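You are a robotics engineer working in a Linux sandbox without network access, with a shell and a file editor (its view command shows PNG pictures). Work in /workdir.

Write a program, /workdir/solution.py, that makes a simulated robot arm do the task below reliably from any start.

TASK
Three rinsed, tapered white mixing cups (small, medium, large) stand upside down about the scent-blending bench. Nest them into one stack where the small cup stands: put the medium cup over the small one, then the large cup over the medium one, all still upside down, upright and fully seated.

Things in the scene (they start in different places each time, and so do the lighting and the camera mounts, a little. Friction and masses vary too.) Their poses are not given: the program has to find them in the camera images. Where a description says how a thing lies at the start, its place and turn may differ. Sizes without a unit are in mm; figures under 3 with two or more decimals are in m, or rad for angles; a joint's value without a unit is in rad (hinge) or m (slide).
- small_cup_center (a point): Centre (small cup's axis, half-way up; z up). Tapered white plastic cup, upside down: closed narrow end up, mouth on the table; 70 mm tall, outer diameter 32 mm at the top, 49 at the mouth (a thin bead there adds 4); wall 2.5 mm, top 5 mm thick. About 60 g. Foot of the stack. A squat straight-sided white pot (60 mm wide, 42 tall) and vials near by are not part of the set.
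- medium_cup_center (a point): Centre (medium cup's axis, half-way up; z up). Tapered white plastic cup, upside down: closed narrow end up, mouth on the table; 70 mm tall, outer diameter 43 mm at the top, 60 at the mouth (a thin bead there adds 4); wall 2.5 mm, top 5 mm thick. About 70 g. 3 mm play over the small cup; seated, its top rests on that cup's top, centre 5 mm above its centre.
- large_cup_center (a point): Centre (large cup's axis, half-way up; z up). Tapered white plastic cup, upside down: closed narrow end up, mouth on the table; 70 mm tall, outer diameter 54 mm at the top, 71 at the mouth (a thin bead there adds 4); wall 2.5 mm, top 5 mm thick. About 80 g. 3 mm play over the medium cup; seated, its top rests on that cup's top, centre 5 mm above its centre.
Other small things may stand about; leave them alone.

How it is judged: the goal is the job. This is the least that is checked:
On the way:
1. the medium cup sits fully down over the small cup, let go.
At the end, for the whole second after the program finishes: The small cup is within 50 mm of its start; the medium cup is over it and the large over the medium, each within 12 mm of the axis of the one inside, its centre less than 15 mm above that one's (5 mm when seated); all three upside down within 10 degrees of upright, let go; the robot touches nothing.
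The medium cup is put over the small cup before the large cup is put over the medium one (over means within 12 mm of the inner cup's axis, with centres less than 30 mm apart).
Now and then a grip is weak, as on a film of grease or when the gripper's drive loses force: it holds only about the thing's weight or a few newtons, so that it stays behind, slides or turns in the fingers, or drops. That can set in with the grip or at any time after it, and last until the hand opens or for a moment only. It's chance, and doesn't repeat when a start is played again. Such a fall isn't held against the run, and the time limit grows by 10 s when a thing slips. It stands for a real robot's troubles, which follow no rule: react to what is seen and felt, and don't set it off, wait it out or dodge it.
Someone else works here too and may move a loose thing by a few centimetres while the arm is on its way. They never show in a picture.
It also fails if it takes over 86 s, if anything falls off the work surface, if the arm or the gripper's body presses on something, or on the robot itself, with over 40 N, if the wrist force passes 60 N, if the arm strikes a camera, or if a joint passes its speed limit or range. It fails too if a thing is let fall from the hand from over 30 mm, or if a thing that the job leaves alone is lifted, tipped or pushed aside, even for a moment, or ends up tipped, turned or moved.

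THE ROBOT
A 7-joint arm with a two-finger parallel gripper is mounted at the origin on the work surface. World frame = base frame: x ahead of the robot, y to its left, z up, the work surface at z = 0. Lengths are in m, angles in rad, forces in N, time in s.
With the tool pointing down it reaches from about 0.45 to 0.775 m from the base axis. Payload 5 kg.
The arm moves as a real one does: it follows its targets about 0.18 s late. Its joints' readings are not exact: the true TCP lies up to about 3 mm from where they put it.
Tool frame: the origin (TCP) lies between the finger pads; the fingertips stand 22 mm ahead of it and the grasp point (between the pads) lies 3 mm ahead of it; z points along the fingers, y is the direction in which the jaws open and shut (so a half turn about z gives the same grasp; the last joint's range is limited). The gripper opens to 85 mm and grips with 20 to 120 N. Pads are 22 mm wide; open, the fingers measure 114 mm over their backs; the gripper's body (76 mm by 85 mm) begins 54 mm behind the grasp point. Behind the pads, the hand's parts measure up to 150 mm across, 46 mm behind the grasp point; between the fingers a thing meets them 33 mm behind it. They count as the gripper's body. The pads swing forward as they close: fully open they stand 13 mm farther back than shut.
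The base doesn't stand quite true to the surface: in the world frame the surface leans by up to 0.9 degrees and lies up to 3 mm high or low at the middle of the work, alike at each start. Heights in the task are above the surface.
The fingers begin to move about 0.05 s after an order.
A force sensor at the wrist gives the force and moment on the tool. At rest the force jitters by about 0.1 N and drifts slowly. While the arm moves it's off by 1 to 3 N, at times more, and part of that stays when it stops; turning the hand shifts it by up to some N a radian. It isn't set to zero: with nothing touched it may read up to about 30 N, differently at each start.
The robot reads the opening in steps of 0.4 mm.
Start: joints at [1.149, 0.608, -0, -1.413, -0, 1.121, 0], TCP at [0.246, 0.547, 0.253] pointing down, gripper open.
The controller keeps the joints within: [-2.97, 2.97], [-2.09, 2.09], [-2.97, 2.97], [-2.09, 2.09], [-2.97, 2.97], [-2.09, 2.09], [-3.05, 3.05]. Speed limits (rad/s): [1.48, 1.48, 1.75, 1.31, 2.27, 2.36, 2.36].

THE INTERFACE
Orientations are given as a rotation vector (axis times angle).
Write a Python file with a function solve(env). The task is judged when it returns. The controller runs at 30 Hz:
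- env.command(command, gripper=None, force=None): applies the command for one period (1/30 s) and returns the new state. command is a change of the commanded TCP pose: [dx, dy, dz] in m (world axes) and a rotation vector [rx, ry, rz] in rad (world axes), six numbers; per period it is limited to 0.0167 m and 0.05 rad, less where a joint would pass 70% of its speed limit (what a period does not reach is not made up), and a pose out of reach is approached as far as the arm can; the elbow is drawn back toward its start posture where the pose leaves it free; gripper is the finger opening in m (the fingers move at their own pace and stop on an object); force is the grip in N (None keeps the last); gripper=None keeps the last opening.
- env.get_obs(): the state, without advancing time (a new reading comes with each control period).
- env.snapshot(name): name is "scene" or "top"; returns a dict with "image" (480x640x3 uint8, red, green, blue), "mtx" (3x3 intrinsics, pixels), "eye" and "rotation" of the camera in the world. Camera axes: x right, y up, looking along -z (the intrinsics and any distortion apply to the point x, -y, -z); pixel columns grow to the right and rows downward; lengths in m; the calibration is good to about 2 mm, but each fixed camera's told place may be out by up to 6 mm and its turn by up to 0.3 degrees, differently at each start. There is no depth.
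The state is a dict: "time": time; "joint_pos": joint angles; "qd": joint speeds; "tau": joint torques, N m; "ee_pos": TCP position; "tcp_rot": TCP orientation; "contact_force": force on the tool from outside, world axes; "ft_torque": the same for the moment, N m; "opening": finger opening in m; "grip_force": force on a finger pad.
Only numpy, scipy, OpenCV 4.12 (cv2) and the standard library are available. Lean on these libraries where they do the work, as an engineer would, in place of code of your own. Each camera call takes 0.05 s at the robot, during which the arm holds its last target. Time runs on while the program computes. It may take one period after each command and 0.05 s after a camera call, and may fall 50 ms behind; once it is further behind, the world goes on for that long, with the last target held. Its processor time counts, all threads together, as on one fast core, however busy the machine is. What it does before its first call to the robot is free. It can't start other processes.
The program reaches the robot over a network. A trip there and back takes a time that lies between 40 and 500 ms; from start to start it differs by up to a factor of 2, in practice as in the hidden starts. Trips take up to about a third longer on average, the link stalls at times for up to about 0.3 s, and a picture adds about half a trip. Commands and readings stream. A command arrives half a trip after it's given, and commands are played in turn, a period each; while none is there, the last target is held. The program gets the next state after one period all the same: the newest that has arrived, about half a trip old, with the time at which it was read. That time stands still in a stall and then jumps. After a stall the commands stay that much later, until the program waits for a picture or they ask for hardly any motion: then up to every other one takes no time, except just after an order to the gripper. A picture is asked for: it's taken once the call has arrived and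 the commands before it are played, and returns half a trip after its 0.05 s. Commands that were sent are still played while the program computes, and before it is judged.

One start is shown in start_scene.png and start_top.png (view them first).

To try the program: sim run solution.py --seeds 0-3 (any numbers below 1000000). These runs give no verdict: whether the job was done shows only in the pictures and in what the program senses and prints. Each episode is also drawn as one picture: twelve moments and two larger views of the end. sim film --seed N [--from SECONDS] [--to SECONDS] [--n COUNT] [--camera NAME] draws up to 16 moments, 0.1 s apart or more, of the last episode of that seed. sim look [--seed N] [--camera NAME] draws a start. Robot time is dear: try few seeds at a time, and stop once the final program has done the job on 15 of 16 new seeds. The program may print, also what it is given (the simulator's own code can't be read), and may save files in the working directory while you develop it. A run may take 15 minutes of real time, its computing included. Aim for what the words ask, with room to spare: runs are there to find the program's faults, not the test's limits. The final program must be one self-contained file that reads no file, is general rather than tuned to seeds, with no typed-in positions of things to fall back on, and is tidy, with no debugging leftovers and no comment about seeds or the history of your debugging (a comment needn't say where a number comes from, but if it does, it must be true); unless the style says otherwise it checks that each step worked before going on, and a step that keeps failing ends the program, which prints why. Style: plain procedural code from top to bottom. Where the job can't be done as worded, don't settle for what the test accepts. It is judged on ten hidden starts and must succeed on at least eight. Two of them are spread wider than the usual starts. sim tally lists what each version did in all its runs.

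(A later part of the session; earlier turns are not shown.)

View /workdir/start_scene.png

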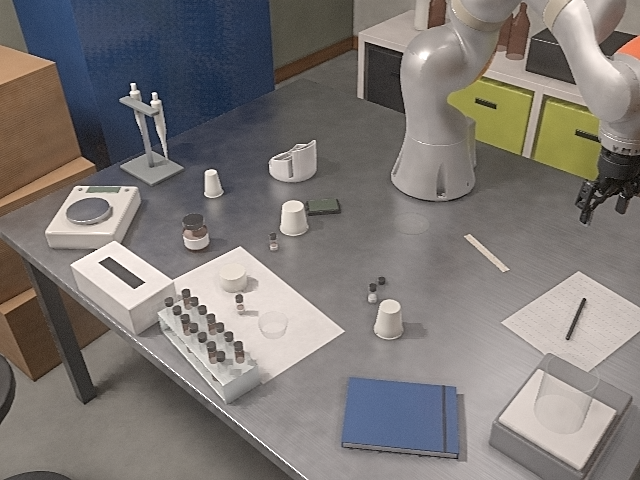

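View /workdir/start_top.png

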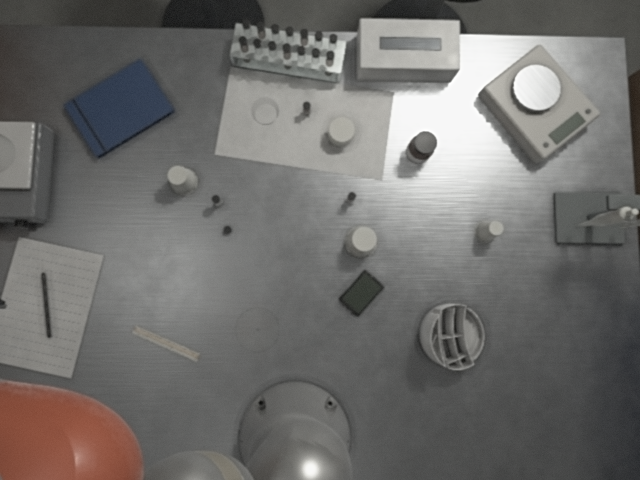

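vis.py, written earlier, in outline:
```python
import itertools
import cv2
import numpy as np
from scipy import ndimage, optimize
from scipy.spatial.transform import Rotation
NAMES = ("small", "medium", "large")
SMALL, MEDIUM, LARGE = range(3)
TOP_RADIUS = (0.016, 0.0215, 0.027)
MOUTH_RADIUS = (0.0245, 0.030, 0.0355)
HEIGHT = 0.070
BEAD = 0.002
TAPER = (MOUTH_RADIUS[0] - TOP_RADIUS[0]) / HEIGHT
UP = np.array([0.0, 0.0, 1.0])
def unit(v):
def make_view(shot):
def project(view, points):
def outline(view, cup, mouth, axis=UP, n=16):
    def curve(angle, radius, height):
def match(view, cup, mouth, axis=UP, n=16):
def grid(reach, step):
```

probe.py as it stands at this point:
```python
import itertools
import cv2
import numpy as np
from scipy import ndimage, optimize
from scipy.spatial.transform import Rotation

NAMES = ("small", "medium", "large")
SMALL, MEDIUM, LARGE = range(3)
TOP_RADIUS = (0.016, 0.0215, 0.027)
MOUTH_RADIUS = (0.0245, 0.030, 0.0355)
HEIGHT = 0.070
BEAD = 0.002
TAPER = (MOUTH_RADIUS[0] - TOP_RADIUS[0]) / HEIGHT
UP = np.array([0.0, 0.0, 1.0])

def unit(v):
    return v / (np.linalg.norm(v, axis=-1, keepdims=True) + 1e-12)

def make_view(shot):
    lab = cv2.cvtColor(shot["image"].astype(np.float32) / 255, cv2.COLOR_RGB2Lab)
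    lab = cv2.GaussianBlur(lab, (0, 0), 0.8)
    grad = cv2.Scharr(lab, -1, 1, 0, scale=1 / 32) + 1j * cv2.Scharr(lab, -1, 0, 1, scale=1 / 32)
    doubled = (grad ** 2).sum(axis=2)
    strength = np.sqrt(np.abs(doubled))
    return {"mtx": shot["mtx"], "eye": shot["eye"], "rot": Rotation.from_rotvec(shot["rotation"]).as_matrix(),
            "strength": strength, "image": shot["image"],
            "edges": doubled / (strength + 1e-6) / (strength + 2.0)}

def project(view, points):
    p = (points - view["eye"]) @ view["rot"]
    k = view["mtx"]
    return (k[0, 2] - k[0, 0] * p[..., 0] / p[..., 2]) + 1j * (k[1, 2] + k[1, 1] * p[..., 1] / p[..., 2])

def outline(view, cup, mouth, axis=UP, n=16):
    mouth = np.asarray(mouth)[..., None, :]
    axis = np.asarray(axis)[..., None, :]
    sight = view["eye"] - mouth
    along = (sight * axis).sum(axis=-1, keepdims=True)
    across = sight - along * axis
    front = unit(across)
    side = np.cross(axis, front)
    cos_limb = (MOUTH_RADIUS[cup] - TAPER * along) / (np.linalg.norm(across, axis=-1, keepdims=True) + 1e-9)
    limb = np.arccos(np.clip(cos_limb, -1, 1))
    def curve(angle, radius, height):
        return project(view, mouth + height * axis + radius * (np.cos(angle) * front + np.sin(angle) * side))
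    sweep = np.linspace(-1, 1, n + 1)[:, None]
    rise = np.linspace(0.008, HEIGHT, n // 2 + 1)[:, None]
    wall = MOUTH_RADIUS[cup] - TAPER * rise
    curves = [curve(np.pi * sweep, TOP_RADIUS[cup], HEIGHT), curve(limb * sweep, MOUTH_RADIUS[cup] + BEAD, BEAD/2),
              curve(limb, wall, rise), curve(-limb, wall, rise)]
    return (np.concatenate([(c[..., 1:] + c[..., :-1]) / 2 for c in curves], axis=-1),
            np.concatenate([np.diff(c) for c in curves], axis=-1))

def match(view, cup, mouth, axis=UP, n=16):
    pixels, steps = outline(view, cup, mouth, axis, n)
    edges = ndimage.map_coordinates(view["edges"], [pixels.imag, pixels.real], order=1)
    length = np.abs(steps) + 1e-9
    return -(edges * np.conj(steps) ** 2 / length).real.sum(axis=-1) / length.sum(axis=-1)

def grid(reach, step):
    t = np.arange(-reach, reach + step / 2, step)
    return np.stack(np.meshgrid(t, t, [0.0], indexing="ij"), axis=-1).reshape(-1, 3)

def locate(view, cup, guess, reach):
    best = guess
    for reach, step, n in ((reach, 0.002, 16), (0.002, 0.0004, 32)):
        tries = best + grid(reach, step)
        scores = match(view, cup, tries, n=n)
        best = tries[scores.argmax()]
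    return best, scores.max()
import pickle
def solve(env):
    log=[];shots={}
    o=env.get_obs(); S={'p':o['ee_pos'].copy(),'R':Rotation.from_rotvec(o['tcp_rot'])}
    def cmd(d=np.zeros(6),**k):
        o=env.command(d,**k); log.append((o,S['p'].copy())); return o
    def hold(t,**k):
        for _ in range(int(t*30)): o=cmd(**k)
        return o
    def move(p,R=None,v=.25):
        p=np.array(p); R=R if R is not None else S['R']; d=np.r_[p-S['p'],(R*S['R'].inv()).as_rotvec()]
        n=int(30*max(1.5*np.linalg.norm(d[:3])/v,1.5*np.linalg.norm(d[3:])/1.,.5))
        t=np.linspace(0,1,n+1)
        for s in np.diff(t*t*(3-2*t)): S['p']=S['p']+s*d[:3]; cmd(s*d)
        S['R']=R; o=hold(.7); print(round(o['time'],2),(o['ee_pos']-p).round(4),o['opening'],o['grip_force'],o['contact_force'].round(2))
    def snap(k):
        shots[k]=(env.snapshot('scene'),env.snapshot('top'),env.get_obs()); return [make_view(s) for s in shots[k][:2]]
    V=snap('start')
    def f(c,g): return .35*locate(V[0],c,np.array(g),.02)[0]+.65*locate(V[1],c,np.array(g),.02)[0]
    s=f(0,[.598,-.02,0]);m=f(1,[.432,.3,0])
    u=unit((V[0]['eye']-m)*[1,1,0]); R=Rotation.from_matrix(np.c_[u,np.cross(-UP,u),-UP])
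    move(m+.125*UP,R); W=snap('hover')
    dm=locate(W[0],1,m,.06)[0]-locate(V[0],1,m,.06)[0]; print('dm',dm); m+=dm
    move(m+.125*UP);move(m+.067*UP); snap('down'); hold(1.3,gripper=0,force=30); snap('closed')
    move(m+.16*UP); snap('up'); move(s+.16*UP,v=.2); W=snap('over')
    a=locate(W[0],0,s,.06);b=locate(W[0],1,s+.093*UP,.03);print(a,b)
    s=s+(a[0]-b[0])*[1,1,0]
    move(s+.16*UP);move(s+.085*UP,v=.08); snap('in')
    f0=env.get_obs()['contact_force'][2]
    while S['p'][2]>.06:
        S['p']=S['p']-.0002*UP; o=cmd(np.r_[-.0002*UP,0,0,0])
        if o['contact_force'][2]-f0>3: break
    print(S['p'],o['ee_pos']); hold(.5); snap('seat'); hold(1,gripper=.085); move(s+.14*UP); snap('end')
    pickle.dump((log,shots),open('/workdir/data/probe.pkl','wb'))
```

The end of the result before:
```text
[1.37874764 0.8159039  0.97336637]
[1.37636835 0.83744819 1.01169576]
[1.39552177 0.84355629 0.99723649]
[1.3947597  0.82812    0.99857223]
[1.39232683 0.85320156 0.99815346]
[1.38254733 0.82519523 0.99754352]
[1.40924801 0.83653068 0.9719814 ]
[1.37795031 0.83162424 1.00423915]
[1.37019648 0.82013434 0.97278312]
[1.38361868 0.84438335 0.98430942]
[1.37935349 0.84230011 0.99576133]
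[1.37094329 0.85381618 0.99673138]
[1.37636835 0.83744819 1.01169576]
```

```bash
cd /workdir; cp data/probe.pkl data/probe_empty.pkl; sim run probe.py --seeds 1; cat > t3.py <<'E'
from vis import *
import pickle
np.set_printoptions(precision=4,suppress=True,linewidth=200)
log,shots=pickle.load(open('data/probe.pkl','rb'))
ims=[]
for k,(s,t,o) in shots.items():
    if k=='start':continue
    v=make_view(s); m=project(v,o['ee_pos']); x0,y0=int(m.real)-48,int(m.imag)-48
    im=cv2.resize(s['image'][y0:y0+130,x0:x0+96,::-1],None,fx=5,fy=5,interpolation=cv2.INTER_CUBIC)
    R=Rotation.from_rotvec(o['tcp_rot'])
    for q in [(0,0,0)]+[(a*.011,b*o['opening']/2,.009) for a in(-1,1) for b in (-1,1)]:
        p=project(v,o['ee_pos']+R.apply(q)); cv2.circle(im,(int((p.real-x0+.5)*5),int((p.imag-y0+.5)*5)),2,(0,0,255),-1)
    cv2.putText(im,k,(5,20),0,.7,(0,255,255)); ims.append(im)
cv2.imwrite('o.png',np.vstack([np.hstack(ims[:4]),np.hstack(ims[4:])]))
last=None
for o,p in log[::3]:
    if 6<o['time']<9.5 or o['time']>17: print(round(o['time'],2),p[2].round(4),o['ee_pos'][2].round(4),o['opening'],round(o['grip_force'],1),(o['contact_force']-log[0][0]['contact_force']).round(1))
E
python3 t3.py
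```

View /workdir/o.png

```text
seed 1: ran (24.38 s, 0.47 s of it while the program computed)
  peaks (forces smoothed over 0.04 s; joint_speed as a share of its limit): {'wrist_N': 40.71, 'joint_speed': 0.28}
  printed:
    3.11 [-0.  0.  0.] 0.085442 0.0 [  2.05 -17.19  -8.09]
    dm [-0.0004 -0.0004  0.    ]
    4.78 [ 0. -0.  0.] 0.085442 0.0 [  2.13 -16.99  -8.34]
    5.98 [-0.  0.  0.] 0.085442 0.0 [  1.9  -17.56  -7.69]
    9.19 [-0. -0. -0.] 0.045952 30.583349896478467 [  2.18 -17.46  -8.8 ]
    12.94 [-0.  0. -0.] 0.045952 30.58595944661647 [  2.11 -17.28  -8.5 ]
    (array([ 0.59802, -0.0202 ,  0.     ]), np.float64(0.5145444534687149)) (array([ 0.59602, -0.0142 ,  0.093  ]), np.float64(0.5667953256424183))
    14.57 [-0.  0. -0.] 0.045952 30.586470527923666 [  1.81 -17.43  -8.63]
    16.67 [-0.  0. -0.] 0.045952 30.582688639406115 [  2.21 -17.48  -8.84]
    [ 0.59442 -0.0238   0.07   ] [ 0.59445274 -0.02381154  0.07160215]
    22.62 [ 0.  0. -0.] 0.085083 0.0 [  2.35 -17.24  -7.81]
seed 1 drawn, picture: /workdir/pics/film_14_1.png
1 run
6.39 0.067 0.067 0.085442 0.0 [-0.9 -0.   0.4]
6.49 0.067 0.067 0.080775 0.0 [-1.  -0.1  0.1]
6.58 0.067 0.067 0.069646 0.0 [-1.2  0.1  0.6]
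6.69 0.067 0.067 0.052773 0.1 [-0.7 -0.   0.7]
6.78 0.067 0.0672 0.045952 29.2 [-2.7 -1.6 12.3]
6.89 0.067 0.0672 0.045952 29.2 [-2.6 -1.6 12. ]
6.99 0.067 0.0672 0.045952 29.2 [-2.5 -1.3 11.8]
7.09 0.067 0.0672 0.045952 29.2 [-2.4 -1.5 12. ]
7.18 0.067 0.0672 0.045952 29.2 [-2.7 -1.6 11.9]
7.28 0.067 0.0672 0.045952 29.2 [-2.2 -1.3 12. ]
7.38 0.067 0.0672 0.045952 29.2 [-2.5 -1.3 12.1]
7.48 0.067 0.0672 0.045952 29.2 [-2.5 -1.3 12.2]
7.59 0.067 0.0673 0.045952 29.2 [-2.6 -1.5 12. ]
8.03 0.071 0.0673 0.045952 29.2 [-1.9 -2.2 12.2]
8.12 0.0886 0.0673 0.045952 29.4 [-1.8 -1.8 10.1]
8.22 0.1135 0.0705 0.045952 30.6 [-1.2  0.1 -3.1]
8.32 0.1384 0.0829 0.045952 30.6 [-1.8  0.7 -2.8]
8.43 0.156 0.1051 0.045952 30.6 [-0.2  0.4 -0.9]
8.53 0.16 0.1275 0.045952 30.6 [-1.6  0.1 -0.3]
8.63 0.16 0.1458 0.045952 30.6 [-0.9  0.5  1.3]
8.72 0.16 0.1548 0.045952 30.6 [-0.5 -0.1  0.3]
8.83 0.16 0.1585 0.045952 30.6 [-0.6 -0.3 -0.1]
8.93 0.16 0.1595 0.045952 30.6 [-1.2 -0.1 -0.7]
9.03 0.16 0.1598 0.045952 30.6 [-0.4 -0.4 -1. ]
9.12 0.16 0.1599 0.045952 30.6 [-0.9  0.1 -0.9]
17.05 0.0848 0.085 0.045952 30.6 [-0.7 -0.2 -0.5]
17.14 0.0842 0.085 0.045952 30.6 [-0.7 -0.3 -0.7]
17.24 0.0836 0.0849 0.045952 30.6 [-0.5 -0.1 -0.8]
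17.35 0.083 0.0844 0.045952 30.6 [-0.6 -0.2 -1.1]
17.45 0.0824 0.0839 0.045952 30.6 [-0.7  0.1 -0.2]
17.55 0.0818 0.0833 0.045952 30.6 [-0.5  0.  -0.9]
17.64 0.0812 0.0828 0.045952 30.6 [-0.7 -0.1 -0.8]
17.75 0.0806 0.0821 0.045952 30.6 [-0.5 -0.1 -0.3]
17.83 0.08 0.0816 0.045952 30.6 [-0.7  0.3 -0.5]
17.95 0.0794 0.0809 0.045952 30.6 [-0.6  0.1 -0.6]
18.05 0.0788 0.0803 0.045952 30.6 [-0.5  0.1 -0.4]
18.14 0.0782 0.0798 0.045952 30.6 [-0.5 -0.3 -0.7]
18.24 0.0776 0.0792 0.045952 30.6 [-0.4  0.  -0.1]
18.35 0.077 0.0785 0.045952 30.6 [-0.3 -0.2 -0.4]
18.44 0.0764 0.078 0.045952 30.6 [-0.6  0.1 -0.1]
18.54 0.0758 0.0774 0.045952 30.6 [-0.8 -0.1 -0.3]
18.65 0.0752 0.0767 0.045952 30.6 [-0.6  0.  -0.7]
18.75 0.0746 0.0761 0.045952 30.6 [-0.5 -0.3 -0.3]
18.85 0.074 0.0755 0.045952 30.6 [-0.1  0.2 -0.4]
18.94 0.0734 0.075 0.045952 30.6 [-0.6 -0.5 -0.5]
19.04 0.0728 0.0744 0.045952 30.6 [-0.7 -0.5 -0.8]
19.15 0.0722 0.0737 0.045952 30.6 [-0.6 -0.6 -1.1]
19.25 0.0716 0.0731 0.045952 30.6 [-0.3 -0.5 -0.1]
19.34 0.071 0.0726 0.045952 30.6 [-0.6 -0.1 -0.9]
19.45 0.0704 0.0719 0.045952 30.6 [-0.4 -0.6 -0.4]
19.54 0.07 0.0715 0.045952 32.2 [-2.8 -0.7 12. ]
19.65 0.07 0.0713 0.045952 34.3 [-6.  -0.  27.5]
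19.75 0.07 0.0712 0.045952 35.3 [-7.  -0.  35.5]
19.84 0.07 0.0712 0.045952 35.7 [-8.1 -0.  38.7]
19.94 0.07 0.0712 0.045952 35.9 [-8.4  0.2 39.5]
20.44 0.07 0.0711 0.045952 35.9 [-8.5  0.2 40.2]
20.55 0.07 0.0711 0.04667 19.0 [-2.9 -0.2 23.7]
20.64 0.07 0.0702 0.059235 0.0 [-0.9 -0.1  0. ]
20.74 0.07 0.07 0.073236 0.0 [-0.6 -0.3  0.3]
20.84 0.07 0.07 0.084724 0.0 [-0.7 -0.4  0.5]
20.95 0.07 0.07 0.085083 0.0 [-0.7 -0.6  0.3]
21.05 0.07 0.07 0.085083 0.0 [-0.7 -0.4  0.5]
21.14 0.07 0.07 0.085083 0.0 [-0.7 -0.5  0.4]
21.24 0.07 0.07 0.085083 0.0 [-0.4 -0.4  0.6]
21.35 0.07 0.07 0.085083 0.0 [-0.8 -0.2  0.3]
21.44 0.0709 0.07 0.085083 0.0 [-0.9 -0.3  0.3]
21.55 0.0823 0.07 0.085083 0.0 [-0.6 -0.1  0.5]
21.65 0.1015 0.071 0.085083 0.0 [-0.4  0.1 -1.1]
21.74 0.1219 0.0771 0.085083 0.0 [-1.  -1.1 -0.9]
21.84 0.1366 0.0911 0.085083 0.0 [-0.2 -0.7  0.1]
21.95 0.14 0.1107 0.085083 0.0 [0.  0.4 0.1]
22.05 0.14 0.1268 0.085083 0.0 [ 0.2 -1.1  1.9]
22.15 0.14 0.1356 0.085083 0.0 [-0.3  0.2  0.8]
22.25 0.14 0.1386 0.085083 0.0 [0.1 0.  0.5]
22.34 0.14 0.1395 0.085083 0.0 [-0.6 -0.1  0.4]
22.45 0.14 0.1399 0.085083 0.0 [-0.5 -0.1  0. ]
22.55 0.14 0.14 0.085083 0.0 [-0.6 -0.1  0.2]
```

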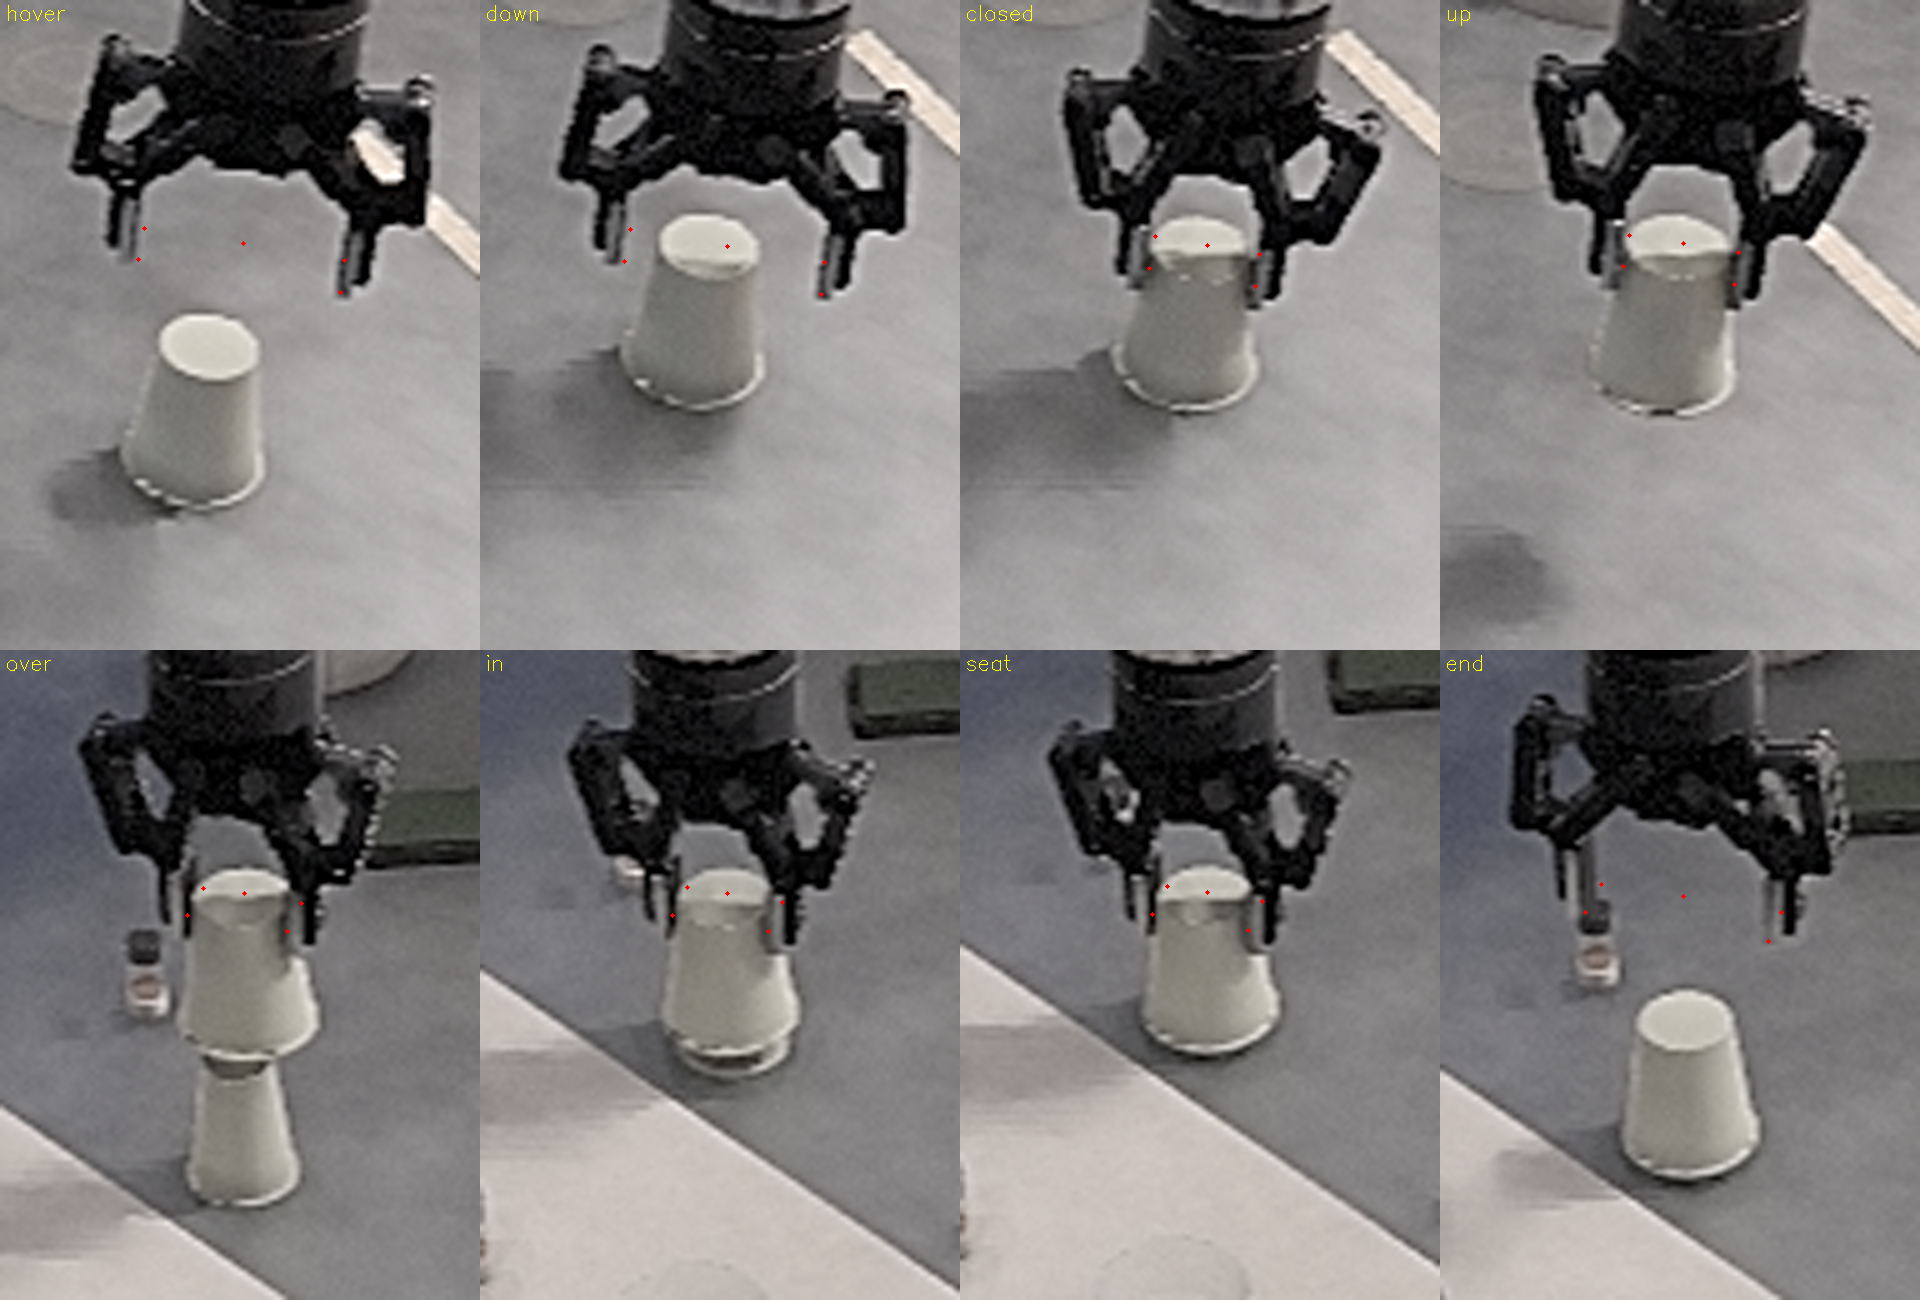

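```bash
cd /workdir; cat > solution.py <<'E'
"""Nest three upturned cups: the medium over the small, then the large over the medium.

Cups are found by matching their projected outline to image edges. A held cup is
lined up with its target by sight and seated by touch. A cup's position is the
centre of its mouth. Pixels are complex numbers, column + 1j * row.
"""
import itertools

import cv2
import numpy as np
from scipy import interpolate, ndimage
from scipy.spatial.transform import Rotation

SMALL, MEDIUM, LARGE = range(3)
NAMES = ("small", "medium", "large")
TOP_RADIUS = (0.016, 0.0215, 0.027)
MOUTH_RADIUS = (0.0245, 0.030, 0.0355)
HEIGHT = 0.070
BEAD = 0.002
TAPER = (MOUTH_RADIUS[0] - TOP_RADIUS[0]) / HEIGHT
SEAT_RISE = 0.005           # a seated cup's height above the one inside it

RATE = 30
UP = np.array([0.0, 0.0, 1.0])
FLAT = np.array([1.0, 1.0, 0.0])
OPEN = 0.085
GRIP_FORCE = 25.0
GRIP_HEIGHT = 0.064         # TCP above the mouth of the cup that it grips
LOOK_HEIGHT = 0.105         # TCP above the mouth for the last look before gripping
TRAVEL_HEIGHT = 0.170
SEAT_MARGIN = 0.007         # the last stretch before an expected contact is felt out
FEEL_LEAD = 0.0006          # the arm is stiff: this lead over its reading bounds the force
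TOUCH_FORCE = 3.0
BUMP_FORCE = 7.0

BENCH_SLOPE = np.array([-0.008, -0.002, 0.0])
WORK_MIDDLE = np.array([0.55, 0.0, 0.0])
MIN_MATCH = 0.36
ATTEMPTS = 4


# ---------------------------------------------------------------- geometry

def unit(v):
    return v / (np.linalg.norm(v, axis=-1, keepdims=True) + 1e-12)


def flat_distance(a, b):
    return np.linalg.norm((a - b) * FLAT, axis=-1)


def at_height(point, z):
    return point * FLAT + z * UP


def on_bench(points):
    return at_height(points, ((points - WORK_MIDDLE) @ BENCH_SLOPE)[..., None])


def disc(radius, step):
    """Level offsets on a square grid, out to the radius."""
    ticks = np.arange(-radius, radius + step / 2, step)
    points = np.stack(np.meshgrid(ticks, ticks, [0.0]), axis=-1).reshape(-1, 3)
    return points[np.linalg.norm(points, axis=1) <= radius + step / 2]


def turn_about(axis, angle):
    return Rotation.from_rotvec(axis * angle)


# ---------------------------------------------------------------- vision

def take_view(env, camera, shift=0.0):
    """A picture with its edge field; shift corrects the camera's told place."""
    shot = env.snapshot(camera)
    lab = cv2.cvtColor(shot["image"].astype(np.float32) / 255, cv2.COLOR_RGB2Lab)
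    lab = cv2.GaussianBlur(lab, (0, 0), 0.8)
    gradient = (cv2.Scharr(lab, -1, 1, 0) + 1j * cv2.Scharr(lab, -1, 0, 1)) / 32
    # Squaring drops the sign: a cup may be lighter or darker than the bench behind it.
    squared = (gradient ** 2).sum(axis=2)
    strength = np.sqrt(np.abs(squared)) + 1e-6
    return {"mtx": shot["mtx"], "eye": shot["eye"] + shift,
            "rot": Rotation.from_rotvec(shot["rotation"]).as_matrix(),
            "light": lab[..., 0] / np.median(lab[::4, ::4, 0]),
            "edges": squared / (strength * (strength + 2.0))}


def project(view, points):
    x, y, z = np.moveaxis((points - view["eye"]) @ view["rot"], -1, 0)
    k = view["mtx"]
    return (k[0, 2] - k[0, 0] * x / z) + 1j * (k[1, 2] + k[1, 1] * y / z)


def sample(image, pixels):
    return ndimage.map_coordinates(image, [pixels.imag, pixels.real], order=1)


def outline(view, cup, mouths, axis, count):
    """Midpoints and spans of the segments of a cup's visible edges, for each position."""
    mouths = mouths[:, None, :]
    sight = view["eye"] - mouths
    along = (sight @ axis)[..., None]
    across = sight - along * axis
    front = unit(across)
    side = np.cross(axis, front)
    distance = np.linalg.norm(across, axis=-1, keepdims=True) + 1e-9
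    limb = np.arccos(np.clip((MOUTH_RADIUS[cup] - TAPER * along) / distance, -1, 1))
    sweep = np.linspace(-1, 1, count + 1)[:, None]
    rise = np.linspace(4 * BEAD, HEIGHT, count // 2 + 1)[:, None]
    wall = MOUTH_RADIUS[cup] - TAPER * rise
    midpoints, spans = [], []
    for angle, radius, height in ((np.pi * sweep, TOP_RADIUS[cup], HEIGHT),
                                  (limb * sweep, MOUTH_RADIUS[cup] + BEAD, BEAD / 2),
                                  (limb, wall, rise), (-limb, wall, rise)):
        outward = np.cos(angle) * front + np.sin(angle) * side
        curve = project(view, mouths + height * axis + radius * outward)
        midpoints.append((curve[:, 1:] + curve[:, :-1]) / 2)
        spans.append(np.diff(curve))
    return np.hstack(midpoints), np.hstack(spans)


def match(view, cup, mouths, axis=UP, count=16):
    """How well the image's edges follow the cup's outline at each position, up to 1."""
    pixels, spans = outline(view, cup, mouths, axis, count)
    lengths = np.abs(spans) + 1e-9
    agreement = -(sample(view["edges"], pixels) * np.conj(spans) ** 2).real / lengths
    return agreement.sum(axis=1) / lengths.sum(axis=1)


def locate(view, cup, guess, reach, axis=UP):
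    """The best position within reach of the guess, at its height, and the match there."""
    best = guess
    for offsets, count in ((disc(reach, 0.002), 16), (disc(0.002, 0.0004), 32)):
        scores = match(view, cup, best + offsets, axis, count)
        best = best + offsets[scores.argmax()]
    return best, scores.max()


def has_light_top(view, cup, mouth):
    top = mouth + HEIGHT * UP + disc(0.7 * TOP_RADIUS[cup], 0.004)
    return np.median(sample(view["light"], project(view, top))) > 0.7


def candidates(scene, top, cup):
    """Places that look like the cup to both cameras: (match, scene's position, top's)."""
    x, y = np.meshgrid(np.arange(0.1, 0.85, 0.004), np.arange(-0.7, 0.7, 0.004))
    places = on_bench(np.stack([x, y, 0 * x], axis=-1))
    in_reach = (np.hypot(x, y) > 0.35) & (np.hypot(x, y) < 0.83)
    scores = np.zeros(x.shape)
    scores[in_reach] = match(scene, cup, places[in_reach], count=8)
    peaks = scores == ndimage.maximum_filter(scores, 9)
    found = []
    for place in places[peaks][np.argsort(-scores[peaks])[:12]]:
        in_scene, scene_score = locate(scene, cup, place, 0.004)
        in_top, top_score = locate(top, cup, in_scene, 0.034)
        if scene_score > MIN_MATCH and top_score > 0.25 and has_light_top(top, cup, in_top):
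            found.append((scene_score + top_score, in_scene, in_top))
    return found


def clutter_map(top):
    """Per pixel of the top view, from 0 to 1, how much it stands out from the bench."""
    light = np.clip(top["light"] * 80, 1, 255).astype(np.uint8)
    contrast = np.abs(np.log(light / cv2.medianBlur(light, 71)))
    return cv2.dilate(np.clip((contrast - 0.2) / 0.3, 0, 1), np.ones((7, 7)))


def survey(env, world, cups):
    """Find the given cups anywhere on the bench, with the arm out of the way."""
    scene, top = take_view(env, "scene"), take_view(env, "top")
    layouts = [layout for layout in itertools.product(*(candidates(scene, top, c) for c in cups))
               if all(flat_distance(a[1], b[1]) > 0.045
                      for a, b in itertools.combinations(layout, 2))]
    if not layouts:
        return False
    scores, in_scene, in_top = zip(*max(layouts, key=lambda found: sum(f[0] for f in found)))
    # Both cameras are a little out; the top one, looking straight down, less so.
    world["shift"] = 0.65 * FLAT * np.mean(np.subtract(in_top, in_scene), axis=0)
    world["cups"] = {cup: on_bench(p + world["shift"]) for cup, p in zip(cups, in_scene)}
    world.update(eye=scene["eye"], top=top, clutter=clutter_map(top))
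    return True


def refind(view, world, cup):
    """Update a standing cup's position, as someone may have moved it."""
    mouth, score = locate(view, cup, world["cups"][cup], 0.06)
    if score < MIN_MATCH:
        return False
    world["cups"][cup] = mouth
    return True


def find_held(view, obs, cup, grip):
    """Position and axis of the cup in the hand, which may have slid or swung; or None."""
    tcp, hand = pose(obs)
    slide = max(0.0, grip["opening"] - obs["opening"]) / (2 * TAPER)
    pivot = tcp + hand.apply([0, 0, 0.012])
    fits = []
    for swing in np.radians(np.arange(-24, 25, 4)):
        axis = (hand * Rotation.from_euler("y", swing)).apply(grip["axis"])
        mouth, score = locate(view, cup, pivot - (GRIP_HEIGHT - 0.012 + slide) * axis, 0.018, axis)
        fits.append((score - 0.04 * (swing != 0), mouth, axis))
    score, mouth, axis = max(fits, key=lambda fit: fit[0])
    return (mouth, axis) if score > 0.25 else None


# ---------------------------------------------------------------- planning

def clutter_at(world, points):
    return sample(world["clutter"], project(world["top"], at_height(points, 0.04)))


def choose_hand(world, place, obs):
    """Hand orientation over a place: the fingers clear of neighbours and of the camera's view."""
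    tcp, hand = pose(obs)
    across_view = unit(np.cross(UP, world["eye"] - place))
    options = []
    for angle in np.radians(np.arange(-45, 46, 15)):
        jaws = turn_about(UP, angle).apply(across_view)
        fingers = np.vstack([place + side * jaws + disc(0.024, 0.004) for side in (-0.06, 0.06)])
        options.append((clutter_at(world, fingers).mean() + 0.1 * angle ** 2, jaws))
    jaws = min(options, key=lambda option: option[0])[1]
    now = hand.apply([0, 1, 0])
    turn = np.arctan2(jaws[1], jaws[0]) - np.arctan2(now[1], now[0])
    # Of the equivalent half turns, take the one that keeps the last joint mid-range.
    swing = np.arctan2(place[1], place[0]) - np.arctan2(tcp[1], tcp[0])
    last_joint = obs["joint_pos"][6] + swing - turn
    return turn + np.pi * np.round(last_joint / np.pi)


def arc(start, goal, via_radii=()):
    """A path that swings round the base, through the given distances from it."""
    share = np.linspace(0, 1, 80)
    radii = [np.hypot(*start[:2]), *via_radii, np.hypot(*goal[:2])]
    radius = interpolate.pchip_interpolate(np.linspace(0, 1, len(radii)), radii, share)
    bearing = np.linspace(np.arctan2(start[1], start[0]), np.arctan2(goal[1], goal[0]), len(share))
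    return np.column_stack([radius * np.cos(bearing), radius * np.sin(bearing),
                            np.linspace(start[2], goal[2], len(share))])


def carrying_route(world, start, goal, other_cups):
    """A short arc that takes the load over as few things as possible."""
    footprint = disc(0.048, 0.008)
    routes = []
    for via_radii in itertools.product(np.arange(0.46, 0.69, 0.055), repeat=3):
        path = arc(start, goal, via_radii)
        below = clutter_at(world, path[1:, None] + footprint).mean(axis=1)
        for place in other_cups:
            below += 0.5 * (flat_distance(path[1:], place) < 0.09)
        routes.append((flat_distance(path[1:], path[:-1]) @ (1 + 20 * below), path))
    return min(routes, key=lambda route: route[0])[1]


# ---------------------------------------------------------------- motion

def pose(obs):
    return np.array(obs["ee_pos"]), Rotation.from_rotvec(obs["tcp_rot"])


def wait_until_steady(env, key, tolerance, at_least):
    """Hold still until a reading stops changing, by the robot's clock, as the link may stall."""
    last = env.get_obs()
    start = last["time"]
    while True:
        obs = env.command(np.zeros(6))
        if obs["time"] - last["time"] > 0.09:
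            steady = np.linalg.norm(obs[key] - last[key]) < tolerance
            if obs["time"] - start > (at_least if steady else 3.0):
                return obs
            last = obs


def follow(env, path, speed, turn=np.zeros(3), stop=None):
    """Ease along a path from rest to rest while turning; False if stop(obs) cut it short."""
    way = np.r_[0, np.cumsum(np.linalg.norm(np.diff(path, axis=0), axis=1) + 1e-9)]
    seconds = max(1.5 * way[-1] / speed, 1.5 * np.linalg.norm(turn), np.sqrt(6 * way[-1]), 0.3)
    phase = np.linspace(0, 1, int(seconds * RATE) + 2)
    share = phase ** 2 * (3 - 2 * phase)
    points = interpolate.make_interp_spline(way / way[-1], path, k=1)(share)
    finished = True
    for step in np.diff(np.hstack([points, np.outer(share, turn)]), axis=0):
        obs = env.command(step)
        if stop and stop(obs):
            finished = False
            break
    wait_until_steady(env, "joint_pos", 0.001, 0.35)
    return finished


def move(env, goal, speed=0.25, turn=np.zeros(3), stop=None):
    return follow(env, np.array([env.get_obs()["ee_pos"], goal]), speed, turn, stop)


def rise(env, stop=None):
    return move(env, at_height(env.get_obs()["ee_pos"], TRAVEL_HEIGHT), stop=stop)


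def set_fingers(env, opening):
    env.command(np.zeros(6), gripper=min(opening, OPEN), force=GRIP_FORCE)
    return wait_until_steady(env, "opening", 0.0002, 0.6)


def descend(env, drop, speed):
    """Go straight down; on a bump, draw back at once and return False."""
    resting = env.get_obs()["contact_force"][2]
    height = env.get_obs()["ee_pos"][2]
    phase = np.linspace(0, 1, int(1.5 * abs(drop) / speed * RATE) + 6)
    for step in np.r_[np.diff(drop * phase ** 2 * (3 - 2 * phase)), np.zeros(6)]:
        obs = env.command(np.r_[-step * UP, 0, 0, 0])
        height -= step
        if obs["contact_force"][2] - resting > BUMP_FORCE:
            for _ in range(3):
                env.command(np.r_[(obs["ee_pos"][2] + 0.003 - height) / 3 * UP, 0, 0, 0])
            wait_until_steady(env, "joint_pos", 0.001, 0.35)
            return False
    wait_until_steady(env, "joint_pos", 0.001, 0.15)
    return True


def feel_down(env, limit, stop):
    """Creep down until something is touched; False if nothing is, within the limit."""
    readings = [env.command(np.zeros(6)) for _ in range(5)]
    resting = np.mean([obs["contact_force"][2] for obs in readings])
    obs = readings[-1]
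    start = target = obs["ee_pos"][2]
    deadline = obs["time"] + 12.0
    while target > start - limit and obs["time"] < deadline and not stop(obs):
        step = np.clip(target - (obs["ee_pos"][2] - FEEL_LEAD), 0, 0.0001)
        target -= step
        obs = env.command(np.r_[-step * UP, 0, 0, 0])
        if obs["contact_force"][2] - resting > TOUCH_FORCE:
            env.command(np.r_[(obs["ee_pos"][2] - target) * UP, 0, 0, 0])
            return True
    return False


# ---------------------------------------------------------------- the job
# Each step returns None if it worked, or else what went wrong.

def holds(obs, cup):
    return 2 * TOP_RADIUS[cup] - 0.005 < obs["opening"] < 2 * TOP_RADIUS[cup] + 0.010


def let_go(env):
    set_fingers(env, env.get_obs()["opening"] + 0.022)
    rise(env)


def pick(env, world, cup):
    obs = env.command(np.zeros(6), gripper=min(OPEN, 2 * TOP_RADIUS[cup] + 0.036))
    place = world["cups"][cup]
    follow(env, arc(obs["ee_pos"], at_height(place, TRAVEL_HEIGHT)), 0.42,
           choose_hand(world, place, obs) * UP)
    for _ in range(5):
        if not refind(take_view(env, "scene", world["shift"]), world, cup):
            return "it is no longer where it was"
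        place, obs = world["cups"][cup], env.get_obs()
        if np.linalg.norm(place + LOOK_HEIGHT * UP - obs["ee_pos"]) < 0.002:
            break
        move(env, place + LOOK_HEIGHT * UP)
    else:
        return "the hand cannot get over it"
    if not descend(env, obs["ee_pos"][2] - place[2] - GRIP_HEIGHT, 0.07):
        return "the fingers met something on the way down"
    obs = set_fingers(env, 0.0)
    if not holds(obs, cup) or obs["grip_force"] < GRIP_FORCE / 2:
        set_fingers(env, OPEN)
        return "the fingers did not get a firm hold"
    world["grip"] = {"opening": obs["opening"], "axis": pose(obs)[1].inv().apply(UP)}
    rise(env)
    return None if holds(env.get_obs(), cup) else "it slipped out as it was lifted"


def carry(env, world, cup, inner):
    refind(take_view(env, "scene", world["shift"]), world, inner)
    obs, place = env.get_obs(), world["cups"][inner]
    others = [p for other, p in world["cups"].items() if other not in (cup, inner)]
    route = carrying_route(world, obs["ee_pos"], at_height(place, TRAVEL_HEIGHT), others)
    follow(env, route, 0.25, choose_hand(world, place, obs) * UP, lambda obs: not holds(obs, cup))
    return None if holds(env.get_obs(), cup) else "it slipped out on the way"


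def line_up(env, world, cup, inner):
    """Bring the held cup's mouth level and just above the inner cup, seeing both at once."""
    for _ in range(6):
        view = take_view(env, "scene", world["shift"])
        obs = env.get_obs()
        held = find_held(view, obs, cup, world["grip"])
        if not holds(obs, cup) or held is None:
            return "it is not seen in the hand"
        if not refind(view, world, inner):
            return f"the {NAMES[inner]} cup is no longer where it was"
        (mouth, axis), (tcp, hand) = held, pose(obs)
        goal = world["cups"][inner] + (HEIGHT + 0.016) * UP
        levelling = Rotation.align_vectors(UP, axis)[0]
        move(env, goal + levelling.apply(tcp - mouth), 0.1, levelling.as_rotvec())
        if np.linalg.norm(goal - mouth) < 0.004:
            # The jaws centre the cup, so an offset seen along them is the camera's error.
            jaws = hand.apply([0, 1, 0]) * FLAT
            error = jaws * (jaws @ (mouth - tcp))
            world["shift"] = world["shift"] - error
            world["cups"] = {c: place - error for c, place in world["cups"].items()}
            world["grip"]["aligned_opening"] = obs["opening"]
            return None
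    return "it would not line up"


def seat(env, world, cup):
    if not descend(env, HEIGHT + 0.016 - SEAT_RISE - SEAT_MARGIN, 0.05):
        return "it met something before it was seated"
    touched = feel_down(env, 2 * SEAT_MARGIN, lambda obs: not holds(obs, cup))
    let_go(env)
    return None if touched else "it was not felt to seat"


def is_nested(env, world, cup, inner):
    """Whether the cup is seen upright where the inner one stood, at its seated height."""
    seated = world["cups"][inner] + SEAT_RISE * UP
    view = take_view(env, "scene", world["shift"])
    mouth, score = locate(view, cup, seated, 0.012)
    if score < max(MIN_MATCH, locate(view, inner, world["cups"][inner], 0.012)[1]):
        return False
    world["cups"][cup] = mouth
    del world["cups"][inner]
    return True


def nest(env, world, cup, inner):
    for _ in range(ATTEMPTS):
        trouble = (pick(env, world, cup) or carry(env, world, cup, inner)
                   or line_up(env, world, cup, inner) or seat(env, world, cup))
        if trouble:
            print(f"{NAMES[cup]} cup: {trouble}")
            rise(env)
            if holds(env.get_obs(), cup):
                return trouble
        if is_nested(env, world, cup, inner):
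            return None
        obs = env.get_obs()
        follow(env, arc(obs["ee_pos"], world["home"]), 0.42, choose_hand(world, world["home"], obs) * UP)
        if not survey(env, world, list(world["cups"])):
            return "the cups are not all seen standing"
        world["cups"][inner] += inner * SEAT_RISE * UP
    return f"still not nested after {ATTEMPTS} attempts"


def solve(env):
    world = {"home": np.array(env.get_obs()["ee_pos"])}
    if not survey(env, world, [SMALL, MEDIUM, LARGE]):
        print("Stopped: the three cups were not found.")
        return
    for cup, inner in ((MEDIUM, SMALL), (LARGE, MEDIUM)):
        trouble = nest(env, world, cup, inner)
        if trouble:
            print(f"Stopped at the {NAMES[cup]} cup: {trouble}.")
            return
    print("The three cups are nested.")
E
cat > trace.txt <<'E'

# ---- development tracing
import pickle as _pk
np.set_printoptions(precision=4,suppress=True,linewidth=200,legacy='1.25')
_solve=solve
HOOK=None
class _Env:
    def __init__(s,e): s.e=e; s.shots=[]; s.log=[]; s.phase=''; s.ev=[]; s.t0=0
    def get_obs(s): return s.e.get_obs()
    def command(s,c,gripper=None,force=None):
        if HOOK: gripper=HOOK(s,gripper)
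        o=s.e.command(c,gripper=gripper,force=force); s.log.append((s.phase,o)); return o
    def snapshot(s,n):
        r=s.e.snapshot(n); s.shots.append((s.phase,n,r,s.e.get_obs())); return r
def solve(env):
    E=_Env(env); G=globals(); lines=[]
    def wrap(n,fmt):
        f=G[n]
        def g(*a,**k):
            if n in('pick','carry','line_up','seat','is_nested','survey','put_back','stand_up'): E.phase=n; E.t0=env.get_obs()['time']
            z0=env.get_obs()['ee_pos'][2]
            r=f(*a,**k); o=env.get_obs()
            lines.append(f"{o['time']:.1f} {n} -> {r} tcp{o['ee_pos']} op {o['opening']:.4f} {fmt(a,o,z0)}")
            E.ev.append((n,len(E.shots)-1,r,o,{k:(dict(v) if k=='cups' else v) for k,v in a[1].items() if k in('cups','shift')} if len(a)>1 and isinstance(a[1],dict) else None,[x for x in a if isinstance(x,int)]))
            return r
        G[n]=g
    no=lambda a,o,z:''
    for n in('pick','carry','line_up','seat','put_back','stand_up'):
        if n in G: wrap(n,no)
    wrap('survey',lambda a,o,z:(a[1].get('cups'),a[1].get('shift')))
    wrap('is_nested',lambda a,o,z:(a[1]['cups'],a[1]['shift']))
    wrap('refind',lambda a,o,z:(a[2],a[1]['cups'][a[2]],match(a[0],a[2],a[1]['cups'][a[2]][None])))
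    wrap('find_held',no); wrap('set_fingers',lambda a,o,z:round(o['grip_force'],1))
    wrap('feel_down',lambda a,o,z:'FELT %.1f'%((z-o['ee_pos'][2])*1e3))
    try: _solve(E)
    finally:
        tag='%05d'%(E.shots[0][2]['eye'][0]*1e7%1e5)
        print('tag',tag,[l.split('FELT')[1] for l in lines if 'FELT' in l])
        open(f'/workdir/data/r_{tag}.txt','w').write('\n'.join(lines)+'\n')
        _pk.dump((E.shots,E.log,E.ev),open(f'/workdir/data/r_{tag}.pkl','wb'))
E
cat > t4.py <<'E'
from solution import *
import pickle,glob
np.set_printoptions(precision=3,suppress=True,linewidth=200,legacy='1.25')
class E:
    def __init__(s,d): s.d=d
    def snapshot(s,n): return s.d[n]
ims=[]
for f in sorted(glob.glob('data/g_*')):
    d=pickle.load(open(f,'rb')); w={}; survey(E(d),w,[0,1,2]); c=w['cups']
    sc=take_view(E(d),'scene')
    print([sorted([round(x[0],2) for x in candidates(sc,w['top'],k)])[::-1] for k in range(3)],[sample(w['top']['light'],project(w['top'],c[k][None]+.07*UP)) for k in range(3)])
    im=d['top']['image'][...,::-1].copy(); im[...,2]=np.maximum(im[...,2],w['clutter']*255)
    for a,o in((1,[c[2]]),(2,[])):
        for p in project(w['top'],carrying_route(w,c[a],c[0],o)): cv2.circle(im,(int(p.real),int(p.imag)),1,(0,255,255*(a-1)),-1)
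    for k in c:
        j=(turn_about(UP,choose_hand(w,c[k],d['obs']))*pose(d['obs'])[1]).apply([0,1,0])
        p=project(w['top'],c[k]+.06*UP+np.outer([-.057,.057],j)); cv2.line(im,*[(int(q.real),int(q.imag)) for q in p],(255,0,0),2)
    ims.append(im[60:400])
cv2.imwrite('o.png',np.vstack([np.hstack(ims[i:i+3]) for i in range(0,12,3)]))
E
python3 t4.py; cat solution.py trace.txt > dev.py; sim run dev.py --seeds 0-3
```

View /workdir/o.png

```text
[[1.22, 0.78, 0.71, 0.71], [1.2, 0.98, 0.73], [1.45, 0.67]] [array([1.283], dtype=float32), array([1.724], dtype=float32), array([1.438], dtype=float32)]
[[1.15, 0.79, 0.78, 0.77], [1.33, 0.92], [1.2, 0.85]] [array([1.783], dtype=float32), array([1.283], dtype=float32), array([1.288], dtype=float32)]
[[1.4, 0.96, 0.69], [1.32, 0.84, 0.77], [1.22]] [array([1.451], dtype=float32), array([1.529], dtype=float32), array([1.694], dtype=float32)]
[[1.37, 0.77, 0.72, 0.7], [1.23, 0.85, 0.79], [1.27]] [array([1.449], dtype=float32), array([1.579], dtype=float32), array([1.599], dtype=float32)]
[[1.31, 0.88], [1.17, 0.79], [1.16, 0.83]] [array([1.698], dtype=float32), array([1.785], dtype=float32), array([1.433], dtype=float32)]
[[1.34, 1.03, 0.88], [1.43, 0.93, 0.69], [1.42, 0.88]] [array([1.736], dtype=float32), array([1.584], dtype=float32), array([1.695], dtype=float32)]
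[[1.14], [1.08, 0.93, 0.66], [1.31, 0.75]] [array([1.494], dtype=float32), array([1.365], dtype=float32), array([1.423], dtype=float32)]
[[1.23, 0.86], [1.23], [1.14, 0.78]] [array([1.423], dtype=float32), array([1.476], dtype=float32), array([1.325], dtype=float32)]
[[1.28, 0.88, 0.76], [1.25, 0.87, 0.65, 0.65], [1.36, 0.78]] [array([1.502], dtype=float32), array([1.532], dtype=float32), array([1.561], dtype=float32)]
[[1.07, 0.9, 0.72], [1.35, 0.94, 0.65], [1.3, 0.87]] [array([1.596], dtype=float32), array([1.512], dtype=float32), array([1.489], dtype=float32)]
[[1.29, 0.81, 0.76], [1.26, 0.95, 0.72], [1.39, 0.88]] [array([1.646], dtype=float32), array([1.298], dtype=float32), array([1.472], dtype=float32)]
[[0.98, 0.87], [1.32, 0.87], [1.28, 0.75]] [array([1.533], dtype=float32), array([1.13], dtype=float32), array([1.427], dtype=float32)]
seed 0: ran (23.37 s, 1.31 s of it while the program computed)
  peaks (forces smoothed over 0.04 s; joint_speed as a share of its limit): {'wrist_N': 13.61, 'joint_speed': 0.46}
  printed:
    medium cup: the small cup is no longer where it was
    Stopped at the medium cup: the small cup is no longer where it was.
    tag 63683 []
seed 1: ran (31.28 s, 1.53 s of it while the program computed)
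  peaks (forces smoothed over 0.04 s; joint_speed as a share of its limit): {'wrist_N': 12.66, 'joint_speed': 0.54}
  printed:
    medium cup: it would not line up
    Stopped at the medium cup: it would not line up.
    tag 87476 []
seed 2: ran (72.83 s, 1.65 s of it while the program computed)
  peaks (forces smoothed over 0.04 s; joint_speed as a share of its limit): {'wrist_N': 14.4, 'joint_speed': 0.46}; upsets: ['medium_cup was moved 19 mm at 3.4 s']
  printed:
    The three cups are nested.
    tag 55217 [' 6.3', ' 5.6']
seed 3: ran (61.27 s, 1.77 s of it while the program computed)
  peaks (forces smoothed over 0.04 s; joint_speed as a share of its limit): {'wrist_N': 13.68, 'joint_speed': 0.57}; upsets: ['medium_cup was moved 25 mm at 2.9 s']
  printed:
    The three cups are nested.
    tag 47596 [' 8.0', ' 7.6']
seed 0 drawn, picture: /workdir/pics/film_18_0.png
seed 1 drawn, picture: /workdir/pics/film_18_1.png
seed 2 drawn, picture: /workdir/pics/film_18_2.png
seed 3 drawn, picture: /workdir/pics/film_18_3.png
4 run
```

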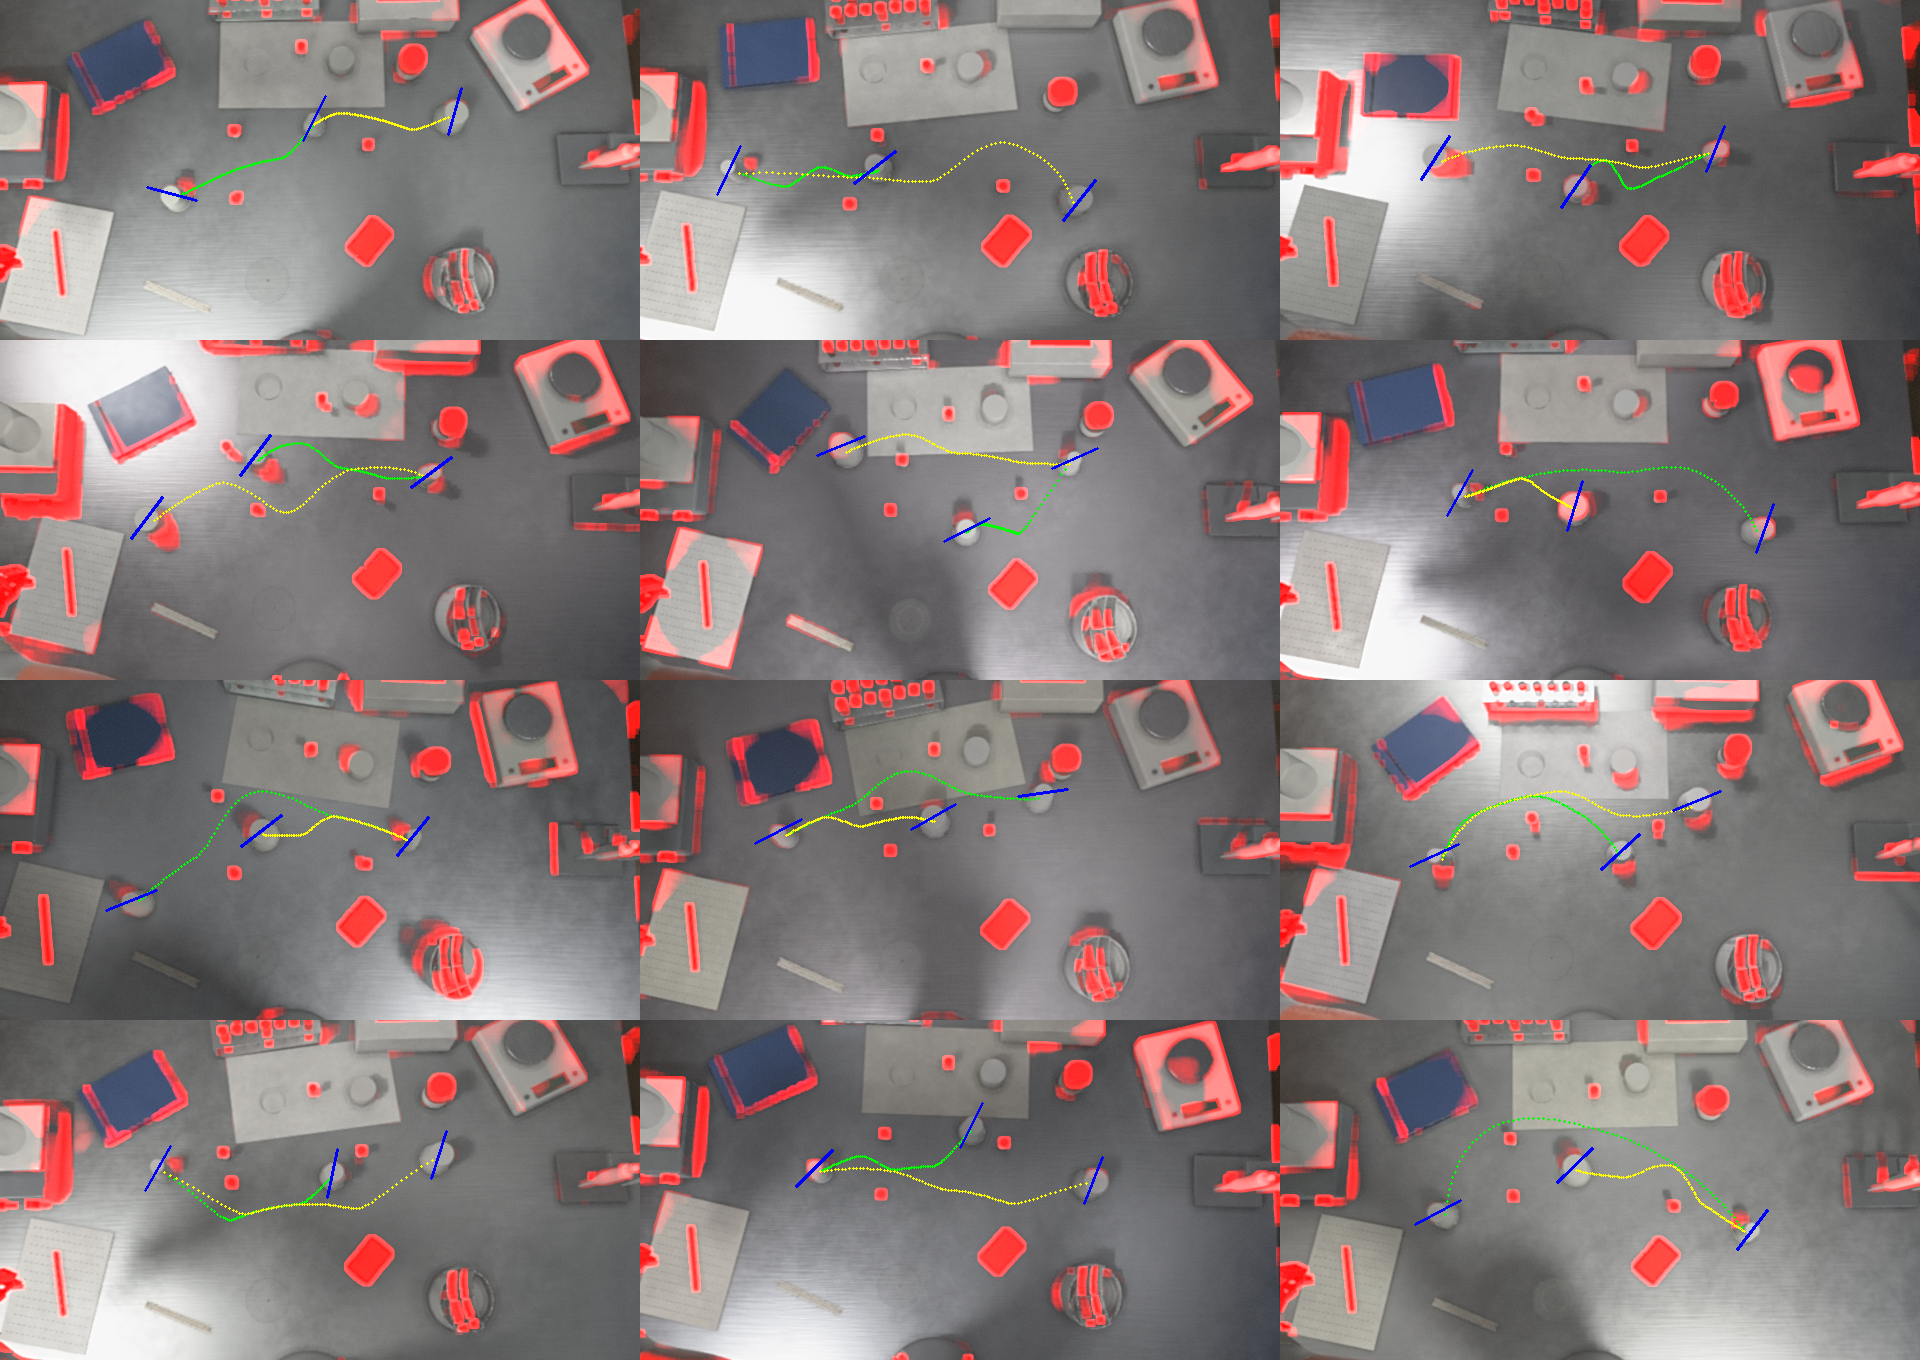

